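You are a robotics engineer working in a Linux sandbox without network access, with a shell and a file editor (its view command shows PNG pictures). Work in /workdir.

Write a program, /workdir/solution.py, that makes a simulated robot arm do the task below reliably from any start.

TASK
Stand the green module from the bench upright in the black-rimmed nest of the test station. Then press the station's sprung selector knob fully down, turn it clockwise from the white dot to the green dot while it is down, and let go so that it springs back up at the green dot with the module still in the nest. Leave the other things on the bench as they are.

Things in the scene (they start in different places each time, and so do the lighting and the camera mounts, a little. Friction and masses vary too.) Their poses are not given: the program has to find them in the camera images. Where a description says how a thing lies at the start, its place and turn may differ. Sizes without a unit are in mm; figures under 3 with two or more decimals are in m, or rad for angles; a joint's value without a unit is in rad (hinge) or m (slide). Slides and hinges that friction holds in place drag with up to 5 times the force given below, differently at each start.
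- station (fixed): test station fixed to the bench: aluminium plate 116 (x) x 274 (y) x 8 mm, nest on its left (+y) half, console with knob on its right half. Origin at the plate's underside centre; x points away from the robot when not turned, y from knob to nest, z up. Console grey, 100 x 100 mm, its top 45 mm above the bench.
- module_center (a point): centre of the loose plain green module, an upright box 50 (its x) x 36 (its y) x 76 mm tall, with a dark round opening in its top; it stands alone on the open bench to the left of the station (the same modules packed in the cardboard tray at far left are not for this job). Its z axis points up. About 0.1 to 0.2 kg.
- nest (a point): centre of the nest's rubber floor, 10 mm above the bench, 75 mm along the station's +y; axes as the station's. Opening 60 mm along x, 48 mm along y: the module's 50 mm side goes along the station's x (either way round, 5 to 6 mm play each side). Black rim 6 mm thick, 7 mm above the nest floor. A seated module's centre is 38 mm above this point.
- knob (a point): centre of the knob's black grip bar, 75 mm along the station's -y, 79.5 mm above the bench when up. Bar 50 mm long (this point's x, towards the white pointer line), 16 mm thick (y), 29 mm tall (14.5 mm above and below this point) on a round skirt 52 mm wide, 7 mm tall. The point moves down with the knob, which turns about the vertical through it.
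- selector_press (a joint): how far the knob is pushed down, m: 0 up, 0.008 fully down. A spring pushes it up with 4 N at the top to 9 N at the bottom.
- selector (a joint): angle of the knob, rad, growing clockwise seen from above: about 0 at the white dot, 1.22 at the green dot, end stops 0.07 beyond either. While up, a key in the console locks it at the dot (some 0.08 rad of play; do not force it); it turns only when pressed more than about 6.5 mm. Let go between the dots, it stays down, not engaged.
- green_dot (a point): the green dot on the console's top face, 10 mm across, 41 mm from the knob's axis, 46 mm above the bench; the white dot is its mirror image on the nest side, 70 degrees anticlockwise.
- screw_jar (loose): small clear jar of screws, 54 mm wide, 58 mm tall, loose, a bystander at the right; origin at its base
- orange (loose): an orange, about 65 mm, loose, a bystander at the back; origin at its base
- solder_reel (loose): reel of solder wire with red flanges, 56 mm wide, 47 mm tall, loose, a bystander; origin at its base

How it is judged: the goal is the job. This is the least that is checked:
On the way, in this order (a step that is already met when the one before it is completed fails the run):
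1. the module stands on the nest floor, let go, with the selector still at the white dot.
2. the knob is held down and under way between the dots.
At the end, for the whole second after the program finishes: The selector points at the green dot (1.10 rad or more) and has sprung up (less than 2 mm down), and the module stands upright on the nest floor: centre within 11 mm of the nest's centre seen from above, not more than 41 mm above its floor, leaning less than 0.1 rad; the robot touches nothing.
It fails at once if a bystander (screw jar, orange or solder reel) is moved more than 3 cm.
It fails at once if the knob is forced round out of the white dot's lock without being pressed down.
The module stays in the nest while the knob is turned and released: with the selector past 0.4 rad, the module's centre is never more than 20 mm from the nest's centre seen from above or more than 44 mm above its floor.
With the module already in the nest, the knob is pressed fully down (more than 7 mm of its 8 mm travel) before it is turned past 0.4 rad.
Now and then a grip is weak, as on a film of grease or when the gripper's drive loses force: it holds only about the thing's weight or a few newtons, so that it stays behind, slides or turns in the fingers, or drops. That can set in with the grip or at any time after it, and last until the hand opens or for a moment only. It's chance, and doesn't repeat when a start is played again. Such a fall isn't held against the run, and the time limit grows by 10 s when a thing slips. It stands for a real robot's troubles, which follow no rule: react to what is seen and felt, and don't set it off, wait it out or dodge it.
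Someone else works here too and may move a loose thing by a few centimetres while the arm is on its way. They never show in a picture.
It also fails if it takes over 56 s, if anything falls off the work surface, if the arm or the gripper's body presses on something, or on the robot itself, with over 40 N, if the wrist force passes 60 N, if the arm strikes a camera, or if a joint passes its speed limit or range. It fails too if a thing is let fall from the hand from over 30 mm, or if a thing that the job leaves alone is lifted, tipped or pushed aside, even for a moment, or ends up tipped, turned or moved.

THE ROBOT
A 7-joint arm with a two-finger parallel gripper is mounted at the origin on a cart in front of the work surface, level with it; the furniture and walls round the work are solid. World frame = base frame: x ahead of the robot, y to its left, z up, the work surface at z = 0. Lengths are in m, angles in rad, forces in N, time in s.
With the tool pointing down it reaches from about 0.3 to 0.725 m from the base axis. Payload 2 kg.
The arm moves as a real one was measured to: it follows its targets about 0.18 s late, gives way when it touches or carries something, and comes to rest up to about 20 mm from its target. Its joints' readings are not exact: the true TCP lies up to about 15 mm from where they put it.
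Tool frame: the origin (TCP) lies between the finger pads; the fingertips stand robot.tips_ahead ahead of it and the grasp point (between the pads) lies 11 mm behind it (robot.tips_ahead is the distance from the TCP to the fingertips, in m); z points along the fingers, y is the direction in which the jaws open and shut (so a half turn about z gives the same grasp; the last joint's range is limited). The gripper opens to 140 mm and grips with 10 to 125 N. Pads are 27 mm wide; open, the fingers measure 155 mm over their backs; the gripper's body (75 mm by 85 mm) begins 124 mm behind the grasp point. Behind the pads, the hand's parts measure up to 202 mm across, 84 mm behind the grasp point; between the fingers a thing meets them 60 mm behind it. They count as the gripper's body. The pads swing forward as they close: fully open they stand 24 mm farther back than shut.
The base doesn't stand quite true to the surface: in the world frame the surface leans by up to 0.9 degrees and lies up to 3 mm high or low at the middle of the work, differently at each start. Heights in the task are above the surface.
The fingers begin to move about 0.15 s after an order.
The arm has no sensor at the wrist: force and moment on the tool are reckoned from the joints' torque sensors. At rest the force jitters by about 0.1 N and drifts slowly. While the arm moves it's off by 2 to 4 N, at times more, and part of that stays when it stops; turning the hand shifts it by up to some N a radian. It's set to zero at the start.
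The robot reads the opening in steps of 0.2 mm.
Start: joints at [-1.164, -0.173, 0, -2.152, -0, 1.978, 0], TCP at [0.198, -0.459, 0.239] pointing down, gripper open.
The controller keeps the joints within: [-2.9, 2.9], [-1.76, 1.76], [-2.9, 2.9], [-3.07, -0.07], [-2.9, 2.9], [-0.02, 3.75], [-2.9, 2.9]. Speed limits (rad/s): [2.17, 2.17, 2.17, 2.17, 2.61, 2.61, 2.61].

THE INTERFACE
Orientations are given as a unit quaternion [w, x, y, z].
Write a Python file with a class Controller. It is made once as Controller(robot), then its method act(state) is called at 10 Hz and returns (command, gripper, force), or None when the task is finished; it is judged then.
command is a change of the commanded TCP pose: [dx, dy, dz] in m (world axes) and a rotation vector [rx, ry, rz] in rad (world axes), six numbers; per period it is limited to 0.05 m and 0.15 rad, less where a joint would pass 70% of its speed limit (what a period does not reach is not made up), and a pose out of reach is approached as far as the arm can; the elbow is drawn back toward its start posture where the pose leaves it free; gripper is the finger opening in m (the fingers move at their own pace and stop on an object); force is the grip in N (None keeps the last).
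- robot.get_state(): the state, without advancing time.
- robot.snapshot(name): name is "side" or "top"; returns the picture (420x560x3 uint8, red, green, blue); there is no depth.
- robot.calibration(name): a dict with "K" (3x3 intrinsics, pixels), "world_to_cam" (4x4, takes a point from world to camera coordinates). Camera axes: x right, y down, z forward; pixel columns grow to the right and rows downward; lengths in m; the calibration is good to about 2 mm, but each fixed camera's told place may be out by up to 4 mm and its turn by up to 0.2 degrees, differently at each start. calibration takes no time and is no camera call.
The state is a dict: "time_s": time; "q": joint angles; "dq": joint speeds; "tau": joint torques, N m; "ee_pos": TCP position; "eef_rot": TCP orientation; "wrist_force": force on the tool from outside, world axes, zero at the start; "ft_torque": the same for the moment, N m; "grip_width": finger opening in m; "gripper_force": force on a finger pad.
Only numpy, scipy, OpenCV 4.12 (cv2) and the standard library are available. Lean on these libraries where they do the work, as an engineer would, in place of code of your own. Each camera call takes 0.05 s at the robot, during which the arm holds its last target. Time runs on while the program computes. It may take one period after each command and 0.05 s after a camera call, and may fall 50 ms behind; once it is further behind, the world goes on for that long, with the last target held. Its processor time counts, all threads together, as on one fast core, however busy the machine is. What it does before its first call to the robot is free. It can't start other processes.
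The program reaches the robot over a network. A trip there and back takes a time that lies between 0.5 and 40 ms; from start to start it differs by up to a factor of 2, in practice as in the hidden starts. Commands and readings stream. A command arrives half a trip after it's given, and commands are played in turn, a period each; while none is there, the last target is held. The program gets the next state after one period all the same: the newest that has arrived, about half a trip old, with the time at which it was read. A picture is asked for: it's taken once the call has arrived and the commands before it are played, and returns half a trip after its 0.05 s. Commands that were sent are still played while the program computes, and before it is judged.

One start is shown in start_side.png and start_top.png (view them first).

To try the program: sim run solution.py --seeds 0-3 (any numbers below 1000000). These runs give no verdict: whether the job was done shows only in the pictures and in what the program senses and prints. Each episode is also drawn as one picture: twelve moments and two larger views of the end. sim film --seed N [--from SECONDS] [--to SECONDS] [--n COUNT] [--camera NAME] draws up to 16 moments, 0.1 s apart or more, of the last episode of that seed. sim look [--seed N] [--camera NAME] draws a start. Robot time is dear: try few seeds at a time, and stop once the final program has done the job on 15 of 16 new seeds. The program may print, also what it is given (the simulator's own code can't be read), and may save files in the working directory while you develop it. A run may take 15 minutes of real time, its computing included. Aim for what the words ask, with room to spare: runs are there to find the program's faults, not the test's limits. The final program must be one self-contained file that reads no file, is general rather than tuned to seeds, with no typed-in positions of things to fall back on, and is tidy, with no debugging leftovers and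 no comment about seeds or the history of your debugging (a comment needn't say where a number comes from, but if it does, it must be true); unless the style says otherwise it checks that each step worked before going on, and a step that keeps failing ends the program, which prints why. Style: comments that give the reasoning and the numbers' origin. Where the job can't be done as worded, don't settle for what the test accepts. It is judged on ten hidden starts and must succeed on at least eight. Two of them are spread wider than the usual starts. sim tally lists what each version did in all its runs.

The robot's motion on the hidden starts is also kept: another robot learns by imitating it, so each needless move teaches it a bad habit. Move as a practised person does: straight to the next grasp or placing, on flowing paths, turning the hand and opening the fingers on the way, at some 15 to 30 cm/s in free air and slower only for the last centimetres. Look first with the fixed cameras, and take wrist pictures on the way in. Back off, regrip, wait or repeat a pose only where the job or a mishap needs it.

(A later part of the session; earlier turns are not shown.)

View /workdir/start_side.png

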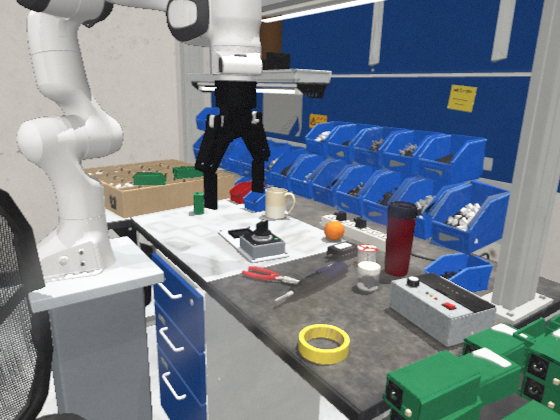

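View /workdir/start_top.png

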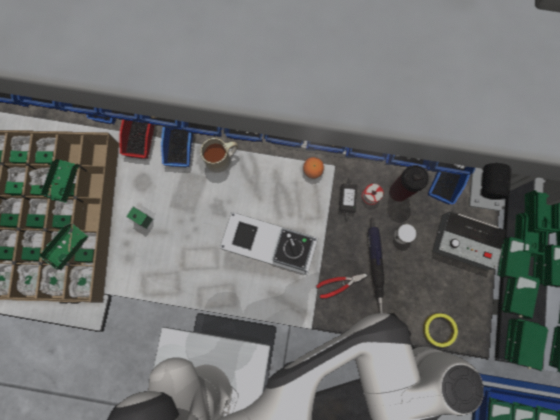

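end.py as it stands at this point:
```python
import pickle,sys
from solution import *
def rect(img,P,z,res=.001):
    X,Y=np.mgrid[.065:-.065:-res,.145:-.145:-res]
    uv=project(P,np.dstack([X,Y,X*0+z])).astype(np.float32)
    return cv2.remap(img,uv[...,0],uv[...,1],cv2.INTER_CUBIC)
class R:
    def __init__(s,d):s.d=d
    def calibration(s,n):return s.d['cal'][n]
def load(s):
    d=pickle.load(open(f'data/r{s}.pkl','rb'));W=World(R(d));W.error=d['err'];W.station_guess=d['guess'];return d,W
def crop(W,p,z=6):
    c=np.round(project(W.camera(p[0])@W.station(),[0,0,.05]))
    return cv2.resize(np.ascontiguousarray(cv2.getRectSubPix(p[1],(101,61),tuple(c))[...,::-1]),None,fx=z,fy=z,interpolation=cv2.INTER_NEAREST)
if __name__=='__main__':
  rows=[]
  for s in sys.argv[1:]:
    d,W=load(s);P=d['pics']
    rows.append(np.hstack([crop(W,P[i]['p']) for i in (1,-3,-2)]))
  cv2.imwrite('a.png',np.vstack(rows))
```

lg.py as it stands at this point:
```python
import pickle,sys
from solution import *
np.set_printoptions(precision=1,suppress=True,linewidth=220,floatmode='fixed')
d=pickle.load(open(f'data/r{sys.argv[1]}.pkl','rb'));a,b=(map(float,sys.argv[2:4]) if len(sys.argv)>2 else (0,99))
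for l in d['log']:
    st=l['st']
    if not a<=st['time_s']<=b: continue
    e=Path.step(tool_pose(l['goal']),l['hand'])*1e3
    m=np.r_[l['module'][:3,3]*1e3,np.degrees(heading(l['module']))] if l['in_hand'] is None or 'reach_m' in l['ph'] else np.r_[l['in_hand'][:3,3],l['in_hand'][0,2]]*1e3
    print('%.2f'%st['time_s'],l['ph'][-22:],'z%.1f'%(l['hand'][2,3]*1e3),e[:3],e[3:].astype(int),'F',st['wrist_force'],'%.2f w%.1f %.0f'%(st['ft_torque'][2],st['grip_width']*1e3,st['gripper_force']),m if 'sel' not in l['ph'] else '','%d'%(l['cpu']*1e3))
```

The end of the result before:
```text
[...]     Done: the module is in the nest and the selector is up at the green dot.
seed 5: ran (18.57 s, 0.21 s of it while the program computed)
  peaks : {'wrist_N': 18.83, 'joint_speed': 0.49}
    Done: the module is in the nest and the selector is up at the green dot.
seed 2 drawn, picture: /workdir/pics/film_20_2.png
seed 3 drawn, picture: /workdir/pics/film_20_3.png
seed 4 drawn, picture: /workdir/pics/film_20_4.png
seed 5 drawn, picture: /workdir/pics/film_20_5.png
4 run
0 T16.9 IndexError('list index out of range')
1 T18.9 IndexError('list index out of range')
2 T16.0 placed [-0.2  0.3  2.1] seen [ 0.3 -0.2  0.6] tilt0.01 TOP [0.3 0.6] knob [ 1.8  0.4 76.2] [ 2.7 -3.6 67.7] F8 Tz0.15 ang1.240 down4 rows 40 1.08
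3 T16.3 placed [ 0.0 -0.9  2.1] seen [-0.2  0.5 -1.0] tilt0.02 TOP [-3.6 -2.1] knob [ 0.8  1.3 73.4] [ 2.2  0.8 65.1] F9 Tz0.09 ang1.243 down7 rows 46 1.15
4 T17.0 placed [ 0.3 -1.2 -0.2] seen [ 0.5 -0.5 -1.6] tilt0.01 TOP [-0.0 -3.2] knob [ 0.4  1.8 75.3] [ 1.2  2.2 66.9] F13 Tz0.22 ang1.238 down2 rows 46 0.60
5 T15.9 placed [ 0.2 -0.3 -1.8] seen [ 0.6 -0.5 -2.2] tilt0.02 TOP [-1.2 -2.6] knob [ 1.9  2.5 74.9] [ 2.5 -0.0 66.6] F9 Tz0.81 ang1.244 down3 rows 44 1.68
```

```bash
cd /workdir; python3 end.py 2 3 4 5; python3 lg.py 5 3.8 99 | cut -c1-145; python3 - <<'E'
from end import *
np.set_printoptions(precision=1,suppress=True,linewidth=220,floatmode='fixed')
for s in range(6):
    d,W=load(s);print(s,d['err']*1e3);print('   ',d['res'])
E
```

View /workdir/a.png

```text
3.80 dule/descend_on_module z129.2 [-13.9 -18.1  94.9] [ -5  10 -23] F [-0.3 -3.7  0.0] 0.08 w71.9 0 [507.3 179.4  38.3 142.8] 0
3.90 dule/descend_on_module z127.5 [-8.5 -7.3 93.2] [ -1  10 -11] F [-1.0 -1.7  0.8] 0.21 w71.9 0 [507.3 179.4  38.3 142.8] 0
4.00 dule/descend_on_module z124.8 [-4.7 -0.0 90.5] [ 1 12 -4] F [-0.8 -2.6  1.3] 0.21 w71.9 0 [507.3 179.4  38.3 142.8] 1
4.17 dule/descend_on_module z114.7 [-0.7  4.0 80.4] [ 2 10  0] F [-0.4 -2.2  1.8] 0.09 w71.9 0 [507.3 179.4  38.3 142.8] 2
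4.36 dule/descend_on_module z100.9 [ 1.2  3.4 66.9] [ 3 10 14] F [-0.5 -1.4  2.5] 0.12 w71.9 0 [507.3 179.6  38.0 142.0] 9
4.46 dule/descend_on_module z90.3 [ 1.8  2.3 56.3] [ 2  8 13] F [ 0.6 -0.6  2.2] -0.13 w71.9 0 [507.3 179.6  38.0 142.0] 1
4.56 dule/descend_on_module z79.2 [ 1.7  1.5 45.2] [ 1  7 11] F [ 0.8 -2.2  2.5] -0.16 w71.9 0 [507.3 179.6  38.0 142.0] 0
4.66 dule/descend_on_module z64.9 [ 1.7  0.6 30.9] [0 5 7] F [ 1.8 -2.0  1.5] -0.36 w71.9 0 [507.3 179.6  38.0 142.0] 1
4.76 dule/descend_on_module z50.6 [ 0.5  0.5 16.6] [1 7 2] F [ 1.3 -1.8  0.3] -0.27 w71.9 0 [507.3 179.6  38.0 142.0] 0
4.86 transfer/close_on/wait z39.0 [-0.6  0.6  5.0] [ 3 10  0] F [ 0.9 -1.7  0.0] -0.18 w71.9 0 [507.3 179.6  38.0 142.0] 0
4.96 transfer/close_on/wait z31.4 [-1.1  0.7 -2.6] [ 4 12 -1] F [-0.2 -1.2 -0.0] 0.04 w71.9 0 [507.3 179.6  38.0 142.0] 1
5.06 transfer/close_on/wait z28.4 [-1.0  0.3 -5.6] [ 3 12 -1] F [ 0.2 -0.2  0.5] -0.04 w68.0 0 [507.3 179.6  38.0 142.0] 0
5.16 transfer/close_on/wait z28.1 [-0.9 -0.2 -5.9] [ 1 12 -1] F [-1.0  0.7  2.2] -0.04 w43.4 2 [507.3 179.6  38.0 142.0] 0
5.26 dule/transfer/close_on z29.8 [ 0.4 -0.3 -4.2] [-1  7  0] F [ 0.6 -0.1  0.2] -0.04 w35.5 40 [507.3 179.6  38.0 142.0] 0
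5.43 le/transfer/carry/wait z29.1 [ 34.2 230.3 -25.4] [  -8    4 -511] F [ 0.8 -0.5 -1.2] -0.17 w35.5 40 [-1.1  0.0 -8.4  0.0] 5
5.53 le/transfer/carry/wait z28.9 [ 34.2 229.8 -25.7] [ -10    4 -512] F [ 0.9 -1.3 -1.0] -0.22 w35.5 40 [-1.1  0.0 -8.4  0.0] 1
5.63 le/transfer/carry/wait z29.7 [ 34.1 230.5 -24.9] [  -7    5 -516] F [ 0.8 -1.9 -2.6] -0.21 w35.5 40 [-1.1  0.0 -8.4  0.0] 0
5.73 le/transfer/carry/wait z33.8 [ 34.1 230.8 -20.8] [  -3   11 -517] F [ 1.7 -2.3 -2.4] -0.40 w35.5 40 [-1.1  0.0 -8.4  0.0] 0
5.83 _module/transfer/carry z42.1 [ 35.6 230.3 -12.5] [  -1   13 -517] F [ 0.3 -2.8 -2.1] -0.05 w35.5 40 [-1.1  0.0 -8.4  0.0] 0
6.01 _module/transfer/carry z57.9 [ 39.5 227.1   5.1] [   3    6 -502] F [ 0.6  0.9 -0.8] -0.09 w35.5 40 [  0.4  -0.0 -10.2  -0.1] 8
6.11 _module/transfer/carry z62.6 [ 39.8 221.7   9.8] [   7    1 -489] F [ 1.1 -1.1 -1.3] -0.22 w35.5 40 [  0.4  -0.0 -10.2  -0.1] 0
6.28 _module/transfer/carry z61.9 [ 33.7 202.2   9.0] [   6    8 -434] F [ 0.1 -0.1 -2.6] -0.01 w35.5 40 [  0.6  -0.0 -10.1  -0.8] 9
6.38 _module/transfer/carry z60.2 [ 29.8 183.9   7.3] [   6   13 -402] F [ 0.4 -2.0 -1.6] -0.12 w35.5 40 [  0.6  -0.0 -10.1  -0.8] 0
6.56 _module/transfer/carry z59.0 [ 24.3 148.7   6.1] [  10   16 -321] F [-0.2 -0.5 -1.4] 0.09 w35.5 40 [  0.9  -0.0 -10.0  -1.6] 13
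6.66 _module/transfer/carry z59.4 [ 20.9 123.3   6.4] [  12   17 -280] F [ 1.6 -5.6 -1.6] -0.20 w35.5 40 [  0.9  -0.0 -10.0  -1.6] 0
6.83 _module/transfer/carry z60.8 [14.9 84.6  8.0] [  16   16 -191] F [ 0.1 -1.8 -2.9] 0.14 w35.5 40 [  1.1  -0.0 -10.1  -2.6] 8
6.93 _module/transfer/carry z61.6 [10.9 61.6  8.7] [  18   15 -151] F [-0.5 -3.3 -2.7] 0.14 w35.5 40 [  1.1  -0.0 -10.1  -2.6] 0
7.11 _module/transfer/carry z62.5 [ 5.1 32.2  9.6] [ 20  15 -79] F [ 0.1 -2.1 -2.5] 0.12 w35.5 40 [  1.4  -0.0 -10.1  -3.0] 13
7.21 _module/transfer/carry z62.6 [ 2.2 17.2  9.6] [ 20  15 -50] F [-1.3 -4.7 -2.0] 0.43 w35.5 40 [  1.4  -0.0 -10.1  -3.0] 0
7.38 _module/transfer/carry z61.2 [-0.6  5.1  8.3] [ 21  14 -15] F [-0.6 -3.8 -2.6] 0.42 w35.5 40 [  1.8  -0.0 -10.1  -3.3] 12
7.48 _module/transfer/carry z59.6 [-1.9  3.1  6.8] [21 13 -4] F [-1.0 -2.7 -2.4] 0.39 w35.5 40 [  1.8  -0.0 -10.1  -3.3] 1
7.66 _module/transfer/carry z57.3 [-2.8  3.0  3.9] [20 11 -3] F [-0.8 -2.6 -2.5] 0.38 w35.5 40 [ 2.1 -0.0 -9.6 -3.7] 11
7.76 _module/transfer/carry z55.9 [-3.1  2.7  2.5] [19 10 -1] F [-1.1 -2.8 -2.4] 0.50 w35.5 40 [ 2.1 -0.0 -9.6 -3.7] 0
7.93 _module/transfer/carry z54.8 [-2.9  2.5  0.5] [17 12  0] F [-1.5 -2.7 -2.6] 0.55 w35.5 40 [ 2.5 -0.0 -8.7 -3.0] 12
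8.03 _module/transfer/carry z54.5 [-2.7  2.2  0.2] [16 11  1] F [-1.4 -2.5 -2.6] 0.49 w35.5 40 [ 2.5 -0.0 -8.7 -3.0] 1
8.21 nsfer/lower/touch_down z54.5 [-1.8  1.7  2.1] [12 -3  3] F [-1.7 -2.2 -2.1] 0.52 w35.5 40 [  2.8   0.0  -7.6 -17.1] 10
8.31 nsfer/lower/touch_down z54.6 [-1.3  1.4  5.2] [11 -4  4] F [-1.6 -2.2 -2.6] 0.51 w35.5 40 [  2.8   0.0  -7.6 -17.1] 1
8.41 nsfer/lower/touch_down z54.5 [-1.3  1.2  8.1] [10 -4  4] F [-1.1 -2.0 -2.3] 0.43 w35.5 40 [  2.8   0.0  -7.6 -17.1] 0
8.51 nsfer/lower/touch_down z53.4 [-1.7  1.1 10.0] [10 -2  4] F [-1.3 -1.9 -2.4] 0.36 w35.5 40 [  2.8   0.0  -7.6 -17.1] 0
8.61 nsfer/lower/touch_down z51.6 [-1.2  1.0 11.2] [10  0  4] F [-0.6 -2.1 -1.7] 0.37 w35.5 40 [  2.8   0.0  -7.6 -17.1] 0
8.71 nsfer/lower/touch_down z48.6 [-1.5  0.8 11.1] [9 4 4] F [-0.4 -2.2 -1.5] 0.24 w35.5 40 [  2.8   0.0  -7.6 -17.1] 0
8.81 nsfer/lower/touch_down z45.0 [-1.1  0.6 10.6] [8 4 3] F [-1.2 -2.4 -1.1] 0.48 w35.5 40 [  2.8   0.0  -7.6 -17.1] 0
8.91 nsfer/lower/touch_down z41.6 [-0.5  0.4 10.2] [6 4 2] F [-1.2 -3.3 -1.6] 0.53 w35.5 40 [  2.8   0.0  -7.6 -17.1] 0
9.01 /let_go/open_from/wait z38.5 [0.1 0.3 0.0] [5 3 2] F [-8.9 -0.3 23.5] 0.57 w35.5 43 [  2.8   0.0  -7.6 -17.1] 0
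9.11 /let_go/open_from/wait z38.6 [0.5 0.4 0.1] [4 2 2] F [-3.3 -1.9  5.1] 0.42 w35.5 41 [  2.8   0.0  -7.6 -17.1] 0
9.21 seat_module/wait z38.7 [ 20.0 149.2 -91.3] [   1   21 -607] F [-0.6 -2.4  0.5] 0.40 w39.4 0 [  2.8   0.0  -7.6 -17.1] 0
9.31 seat_module/wait z39.4 [ 21.1 149.0 -90.6] [   1   19 -607] F [-1.3 -2.5  1.2] 0.45 w64.0 0 [  2.8   0.0  -7.6 -17.1] 0
9.41 seat_module/wait z41.2 [ 23.3 148.8 -88.8] [   2   16 -607] F [-0.9 -2.8  0.6] 0.44 w71.9 0 [  2.8   0.0  -7.6 -17.1] 0
9.51 seat_module/wait z44.4 [ 24.6 148.7 -85.6] [   2   16 -607] F [-1.1 -3.1 -0.0] 0.49 w71.9 0 [  2.8   0.0  -7.6 -17.1] 1
9.61 seat_module/wait z51.5 [ 25.2 148.5 -78.5] [   1   20 -607] F [-0.6 -2.4  0.5] 0.35 w71.9 0 [  2.8   0.0  -7.6 -17.1] 1
9.71 seat_module/wait z63.9 [ 25.9 148.0 -66.1] [   1   22 -608] F [ 0.6 -1.7 -0.3] 0.09 w71.9 0 [  2.8   0.0  -7.6 -17.1] 0
9.81 seat_module/wait z80.8 [ 26.6 147.3 -49.2] [   0   23 -610] F [ 0.2 -0.3 -0.5] 0.01 w71.9 0 [  2.8   0.0  -7.6 -17.1] 0
9.91 seat_module/wait z99.8 [ 26.9 145.7 -30.2] [   1   21 -604] F [-0.1 -2.1 -0.2] 0.32 w71.9 0 [  2.8   0.0  -7.6 -17.1] 0
10.01 seat_module/wait z117.2 [ 26.3 141.6 -12.8] [   3   17 -580] F [ 1.0 -2.3 -0.5] 0.15 w71.9 0 [  2.8   0.0  -7.6 -17.1] 0
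10.18 lector/press_knob/wait z135.1 [ 24.0 123.7   5.1] [   8    4 -496] F [ 0.3 -1.2  0.7] 0.27 w71.9 0  8
10.28 lector/press_knob/wait z136.9 [ 21.3 108.6   6.9] [  11    0 -445] F [ 0.4 -3.8 -0.1] 0.21 w71.9 0  0
10.38 lector/press_knob/wait z135.7 [16.8 94.7  5.7] [  13    2 -386] F [ 0.7 -1.4 -0.0] 0.24 w68.0 0  0
10.56 lector/press_knob/wait z133.6 [ 6.9 60.7 57.6] [  22    3 -242] F [-0.8 -2.7 -0.2] 0.44 w52.0 0  4
10.66 lector/press_knob/wait z132.5 [ 3.2 41.6 56.5] [  24    3 -182] F [-0.5 -5.3  0.4] 0.55 w52.0 0  1
10.76 lector/press_knob/wait z131.8 [ 1.8 28.5 55.8] [  24    2 -127] F [-0.3 -2.9  1.5] 0.58 w52.0 0  0
10.86 lector/press_knob/wait z130.5 [ 0.6 16.1 54.5] [ 24   2 -69] F [-0.8 -2.7  2.3] 0.51 w52.0 0  0
11.03 lector/press_knob/wait z123.0 [-0.7  2.3 47.0] [ 20   0 -24] F [-0.4 -4.1  1.4] 0.60 w52.0 0  4
11.13 lector/press_knob/wait z116.7 [-0.2  0.4 40.7] [ 18   1 -15] F [-0.1 -3.7 -0.2] 0.66 w52.0 0  0
11.23 lector/press_knob/wait z110.0 [ 0.4 -0.2 34.0] [ 17   1 -12] F [ 1.1 -4.1  0.9] 0.61 w52.0 0  0
11.33 lector/press_knob/wait z100.8 [ 0.9 -0.3 24.8] [15  0 -9] F [ 1.2 -4.0 -0.6] 0.55 w52.0 0  0
11.43 lector/press_knob/wait z90.9 [ 0.6  0.2 14.9] [13  1 -7] F [ 0.3 -2.8 -0.3] 0.41 w52.0 0  0
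11.53 lector/press_knob/wait z82.5 [0.2 0.6 6.5] [12  3 -6] F [-0.1 -2.7 -0.3] 0.51 w52.0 0  0
11.63 ess_knob/close_on/wait z76.6 [-0.1  0.8  0.6] [10  5 -5] F [ 0.1 -2.0  0.3] 0.41 w52.0 0  0
11.73 ess_knob/close_on/wait z73.8 [-0.1  1.2 -2.2] [10  5 -4] F [-0.4 -2.9  0.6] 0.56 w52.0 0  0
11.83 ess_knob/close_on/wait z73.6 [ 0.5  1.9 -2.4] [ 9  4 -2] F [-1.3 -2.9  0.7] 0.69 w48.0 0  0
11.93 ess_knob/close_on/wait z74.4 [ 2.4  1.4 -1.6] [ 7  0 -1] F [-0.9 -3.4  0.0] 0.63 w23.4 0  0
12.03 or/press_knob/close_on z74.9 [ 2.3  2.2 -1.1] [6 0 1] F [-2.1 -2.8 -0.2] 0.55 w14.4 43  0
12.13 r/press_knob/push_home z74.9 [ 2.2  2.2 28.9] [6 0 1] F [-0.7 -3.0  0.3] 0.56 w14.4 43  0
12.23 r/press_knob/push_home z74.9 [ 2.2  2.2 28.9] [6 0 1] F [-0.8 -2.5  0.4] 0.57 w14.4 43  0
12.33 r/press_knob/push_home z74.9 [ 2.2  2.2 28.9] [6 0 1] F [-1.0 -2.3  0.8] 0.62 w14.4 43  0
12.43 r/press_knob/push_home z74.7 [ 2.2  2.1 28.7] [6 0 1] F [-1.0 -1.6  3.2] 0.60 w14.4 43  0
12.53 r/press_knob/push_home z73.5 [ 2.1  2.1 27.5] [ 6 -2  1] F [-1.5 -1.7  4.9] 0.69 w14.4 43  0
12.63 r/press_knob/push_home z70.1 [ 2.0  2.2 24.1] [ 5 -5  0] F [-2.3 -2.1  8.1] 0.89 w14.4 43  0
12.73 r/press_knob/push_home z66.4 [ 2.6  2.0 20.4] [ 5 -7  0] F [-6.3 -0.0 26.1] 0.86 w14.4 45  0
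12.83 elector/turn_knob/wait z66.5 [ 2.3  2.0 20.5] [   0  -10 1240] F [-6.5 -0.2 18.6] 0.89 w14.4 45  0
12.93 elector/turn_knob/wait z66.5 [ 2.3  2.0 20.5] [   0  -11 1240] F [-6.2 -0.4 19.1] 0.87 w14.4 45  0
13.03 elector/turn_knob/wait z66.5 [ 2.3  2.1 20.5] [   0  -11 1240] F [-6.4 -1.0 18.9] 0.93 w14.4 45  0
13.13 elector/turn_knob/wait z66.5 [ 2.3  2.1 20.5] [   1  -11 1223] F [-6.7 -2.3 17.9] 1.05 w14.4 45  0
13.23 elector/turn_knob/wait z66.5 [ 2.3  2.1 20.5] [   1  -10 1186] F [-5.7 -2.5 17.5] 0.98 w14.4 45  1
13.33 elector/turn_knob/wait z66.5 [ 2.3  2.0 20.5] [   0   -8 1128] F [-3.8 -2.8 16.3] 0.87 w14.4 45  0
13.43 elector/turn_knob/wait z66.5 [ 2.4  1.9 20.5] [  -2   -5 1050] F [-5.0 -3.5 14.7] 1.06 w14.4 44  0
13.53 elector/turn_knob/wait z66.5 [ 2.5  1.8 20.5] [ -4  -3 954] F [-4.4 -2.0 12.4] 0.76 w14.4 44  0
13.63 elector/turn_knob/wait z66.6 [ 2.5  1.5 20.6] [ -6  -1 845] F [-2.7 -2.8 12.3] 0.60 w14.4 44  0
13.73 elector/turn_knob/wait z66.6 [ 2.4  1.3 20.6] [ -8   0 725] F [-2.5 -2.9 10.2] 0.62 w14.4 44  0
13.83 elector/turn_knob/wait z66.6 [ 2.3  1.0 20.6] [-10   1 602] F [-0.2 -1.7  9.7] 0.13 w14.4 44  1
13.93 elector/turn_knob/wait z66.6 [ 2.4  0.7 20.6] [-11   1 479] F [-1.4 -2.2 11.7] 0.22 w14.4 44  1
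14.03 elector/turn_knob/wait z66.6 [ 2.4  0.4 20.6] [-11   2 363] F [-2.7 -3.0 12.3] 0.26 w14.4 44  0
14.13 elector/turn_knob/wait z66.6 [ 2.4  0.2 20.6] [ -9   5 257] F [-3.8 -2.3 11.7] 0.29 w14.4 44  1
14.23 elector/turn_knob/wait z66.6 [ 2.5 -0.1 20.6] [ -8  10 167] F [-3.4 -1.9 11.9] 0.08 w14.4 44  0
14.33 elector/turn_knob/wait z66.6 [ 2.5 -0.3 20.6] [-7 13 94] F [-3.8 -1.7 10.6] 0.09 w14.4 44  0
14.43 elector/turn_knob/wait z66.6 [ 2.5 -0.4 20.6] [-6 15 43] F [-4.5 -1.6 10.2] 0.15 w14.4 44  1
14.53 set_selector/wait z66.6 [ 2.5 -0.5 -8.0] [-6 16 14] F [-5.0 -1.7 11.0] 0.19 w14.4 44  0
14.63 set_selector/wait z66.6 [ 2.4 -0.5 -8.0] [-6 16  1] F [-4.9 -1.4 10.6] 0.20 w14.4 44  0
14.73 elector/open_from/wait z66.7 [ 2.4 -0.5 -7.9] [-6 16 -4] F [-4.3 -1.6  7.4] 0.22 w14.4 43  0
14.83 elector/open_from/wait z67.6 [ 2.5 -0.6 -7.0] [-5 18 -6] F [-4.6 -1.5  7.0] 0.27 w14.4 43  0
14.93 set_selector/wait z71.0 [  2.3  -0.5 -59.0] [-3 23 -7] F [-5.4 -3.0  3.8] 0.22 w18.3 2  0
15.03 set_selector/wait z75.5 [  1.7  -1.8 -54.5] [ -3  28 -11] F [-1.4 -1.4  1.4] 0.22 w43.1 0  0
15.13 set_selector/wait z77.3 [  3.1  -1.3 -52.7] [-3 26 -9] F [-1.9 -1.1  0.3] 0.33 w52.0 0  0
15.23 set_selector/wait z78.0 [  3.3  -0.5 -52.0] [-3 26 -8] F [-2.1 -0.9 -0.1] 0.42 w52.0 0  0
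15.33 set_selector/wait z81.4 [  2.8   0.3 -48.6] [-1 28 -7] F [-1.1 -0.8 -1.7] 0.17 w52.0 0  0
15.43 set_selector/wait z89.7 [  3.2   0.8 -40.3] [ 0 29 -7] F [ 0.1 -0.7 -1.7] -0.03 w52.0 0  0
15.53 set_selector/wait z101.8 [  4.1   0.9 -28.2] [ 0 28 -7] F [ 0.3 -1.6 -0.7] -0.08 w52.0 0  0
15.63 set_selector/wait z114.9 [  4.7   0.9 -15.1] [ 1 24 -7] F [-0.1 -1.1 -0.7] 0.01 w52.0 0  0
15.73 set_selector/wait z125.6 [ 4.8  1.0 -4.4] [ 0 19 -8] F [ 0.1 -1.6  0.2] 0.00 w52.0 0  0
15.91  z133.2 [ 4.5 -0.3  3.2] [-2  9 -9] F [-0.3 -0.1  0.5] 0.12 w52.0 0 [  2.8   0.0  -7.6 -17.1] 9
0 [ -1.0   5.3   1.3  -7.3  17.0  -8.2   0.0  -1.1  -2.1  -0.3   1.0  -0.5   1.5  -0.2   1.7   1.0   0.8  -1.1   0.5   0.5   4.9  -2.9   0.7  -3.1 -25.2]
    [ 0.1 -0.2 -1.5 -1.3  0.5  0.5 -0.9  0.6 -0.6 -1.6  0.4 -0.0 -0.1 -0.1 -0.1 -0.2  0.2 -0.1 -0.0 -0.3  0.0 -0.5 -0.3  0.7  0.2  0.6 -0.2  0.3 -0.5  0.3  4.0  2.0  0.4 -0.8 -0.1 -0.6 -0.2 -0.0]
1 [ 1.7  3.5 -0.8 -6.6 14.3 -9.7  0.0 -2.4  1.2  1.2 -1.5 -1.7  0.9  1.9 -0.2  0.2 -0.7  0.8  1.0 -1.0  2.2  1.0  5.5 -5.0  1.3]
    [ -0.2  -0.2   1.4  -1.8   0.0   0.3  -0.4   0.2   0.2  -0.3  -0.4  -0.1   0.1  -0.1  -0.3   0.5   0.3  -0.1  -0.0  -0.7   0.2  -0.1  -0.2  -0.6   0.3  -0.8  -0.2  -0.6 -10.7 -12.6  -0.1   0.2   0.8   1.6   0.7   1.2
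  -0.2   0.2   0.8   1.4   0.7   1.1  -0.6  -0.8  -0.3   0.1  -0.6   0.5  -0.1  -0.7]
2 [ -0.5   5.3   3.0  -0.6  16.5 -16.2   0.0   1.6  -0.8  -3.7  -0.6  -0.1   1.2  -1.1   2.0   1.9   4.0  -1.9  -0.3  -1.0   4.0  -0.6  -0.7   5.7 -25.1]
    [-0.9 -0.3  0.5 -0.6  1.0  0.2 -0.4  0.5 -1.8 -3.3  0.3  0.0 -0.1 -1.0  0.0 -0.2 -0.8 -0.6 -0.1 -0.5  0.5  0.6 -0.9 -0.6  0.1  0.3 -0.7 -0.1 -0.1  0.1  0.9  1.0  2.0  1.7  3.5  2.0 -0.6  0.0  0.1  0.1]
3 [  7.1   3.7  -5.0  -6.7  11.3 -11.8   0.0   0.9   0.2  -0.0   0.9   0.7  -1.8  -0.3   0.1   2.7  -1.4   1.3  -0.2  -3.0  -0.4  -1.1   3.6   5.4   1.0]
    [ 0.1 -0.2  0.1 -0.2 -0.1  0.4 -0.8 -0.7 -0.5 -0.4  0.9  0.2  0.1 -0.8 -0.4  0.9 -0.3 -0.6 -0.5  0.6  0.1  0.0 -0.0 -0.4 -5.9 -0.6 -0.3 -0.1  0.8  0.8 -0.9 -1.8 -1.9 -1.3  1.0  0.5  0.2  0.1  0.1  0.3  0.1 -0.6  2.0
  1.7  1.1  1.1]
4 [ -0.3   3.3   0.8 -10.3  17.6  -6.4   0.0  -1.7   1.5   0.3  -1.4  -0.4   1.6   1.0   1.4  -0.0   1.6  -1.1   1.3   0.7  -4.6   0.7   2.5   0.8  19.1]
    [-0.2 -0.1  0.4 -0.9  0.1  0.3 -0.4 -0.3 -0.0 -0.6 -0.1  0.5 -0.2 -0.1 -0.3 -0.5  0.5 -0.1 -0.1  0.3  0.7  0.1  0.5  0.3 -0.2  0.5 -0.5  0.6 -0.7 -0.2 -0.1 -0.6  0.6 -0.1  0.8  0.4  1.3  0.6  1.2  0.4 -0.7  0.0 -2.0
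  0.0 -0.5 -1.4]
5 [-0.4  5.2  1.0 -8.7 16.6 -6.6  0.0 -0.2 -0.4  1.1 -1.1 -1.0  1.6 -0.5 -0.1  0.0  4.1 -2.0  1.1 -2.8 10.0 -1.2  0.1 -4.2  7.1]
    [ 0.3 -0.2  1.2 -0.3 -0.2 -0.2 -0.4 -0.1 -0.2 -0.4 -0.5 -0.2  0.3 -1.4 -0.0  0.0  0.9 -0.3 -0.9  0.4 -0.2 -0.1 -0.7 -0.6 -1.6  0.4  6.5 -1.1  5.2 -0.4  0.2  0.5  3.6  2.0  2.8  1.9  2.9  2.2 -1.5 -0.3 -1.5  0.9 -1.8
 -0.0]
```

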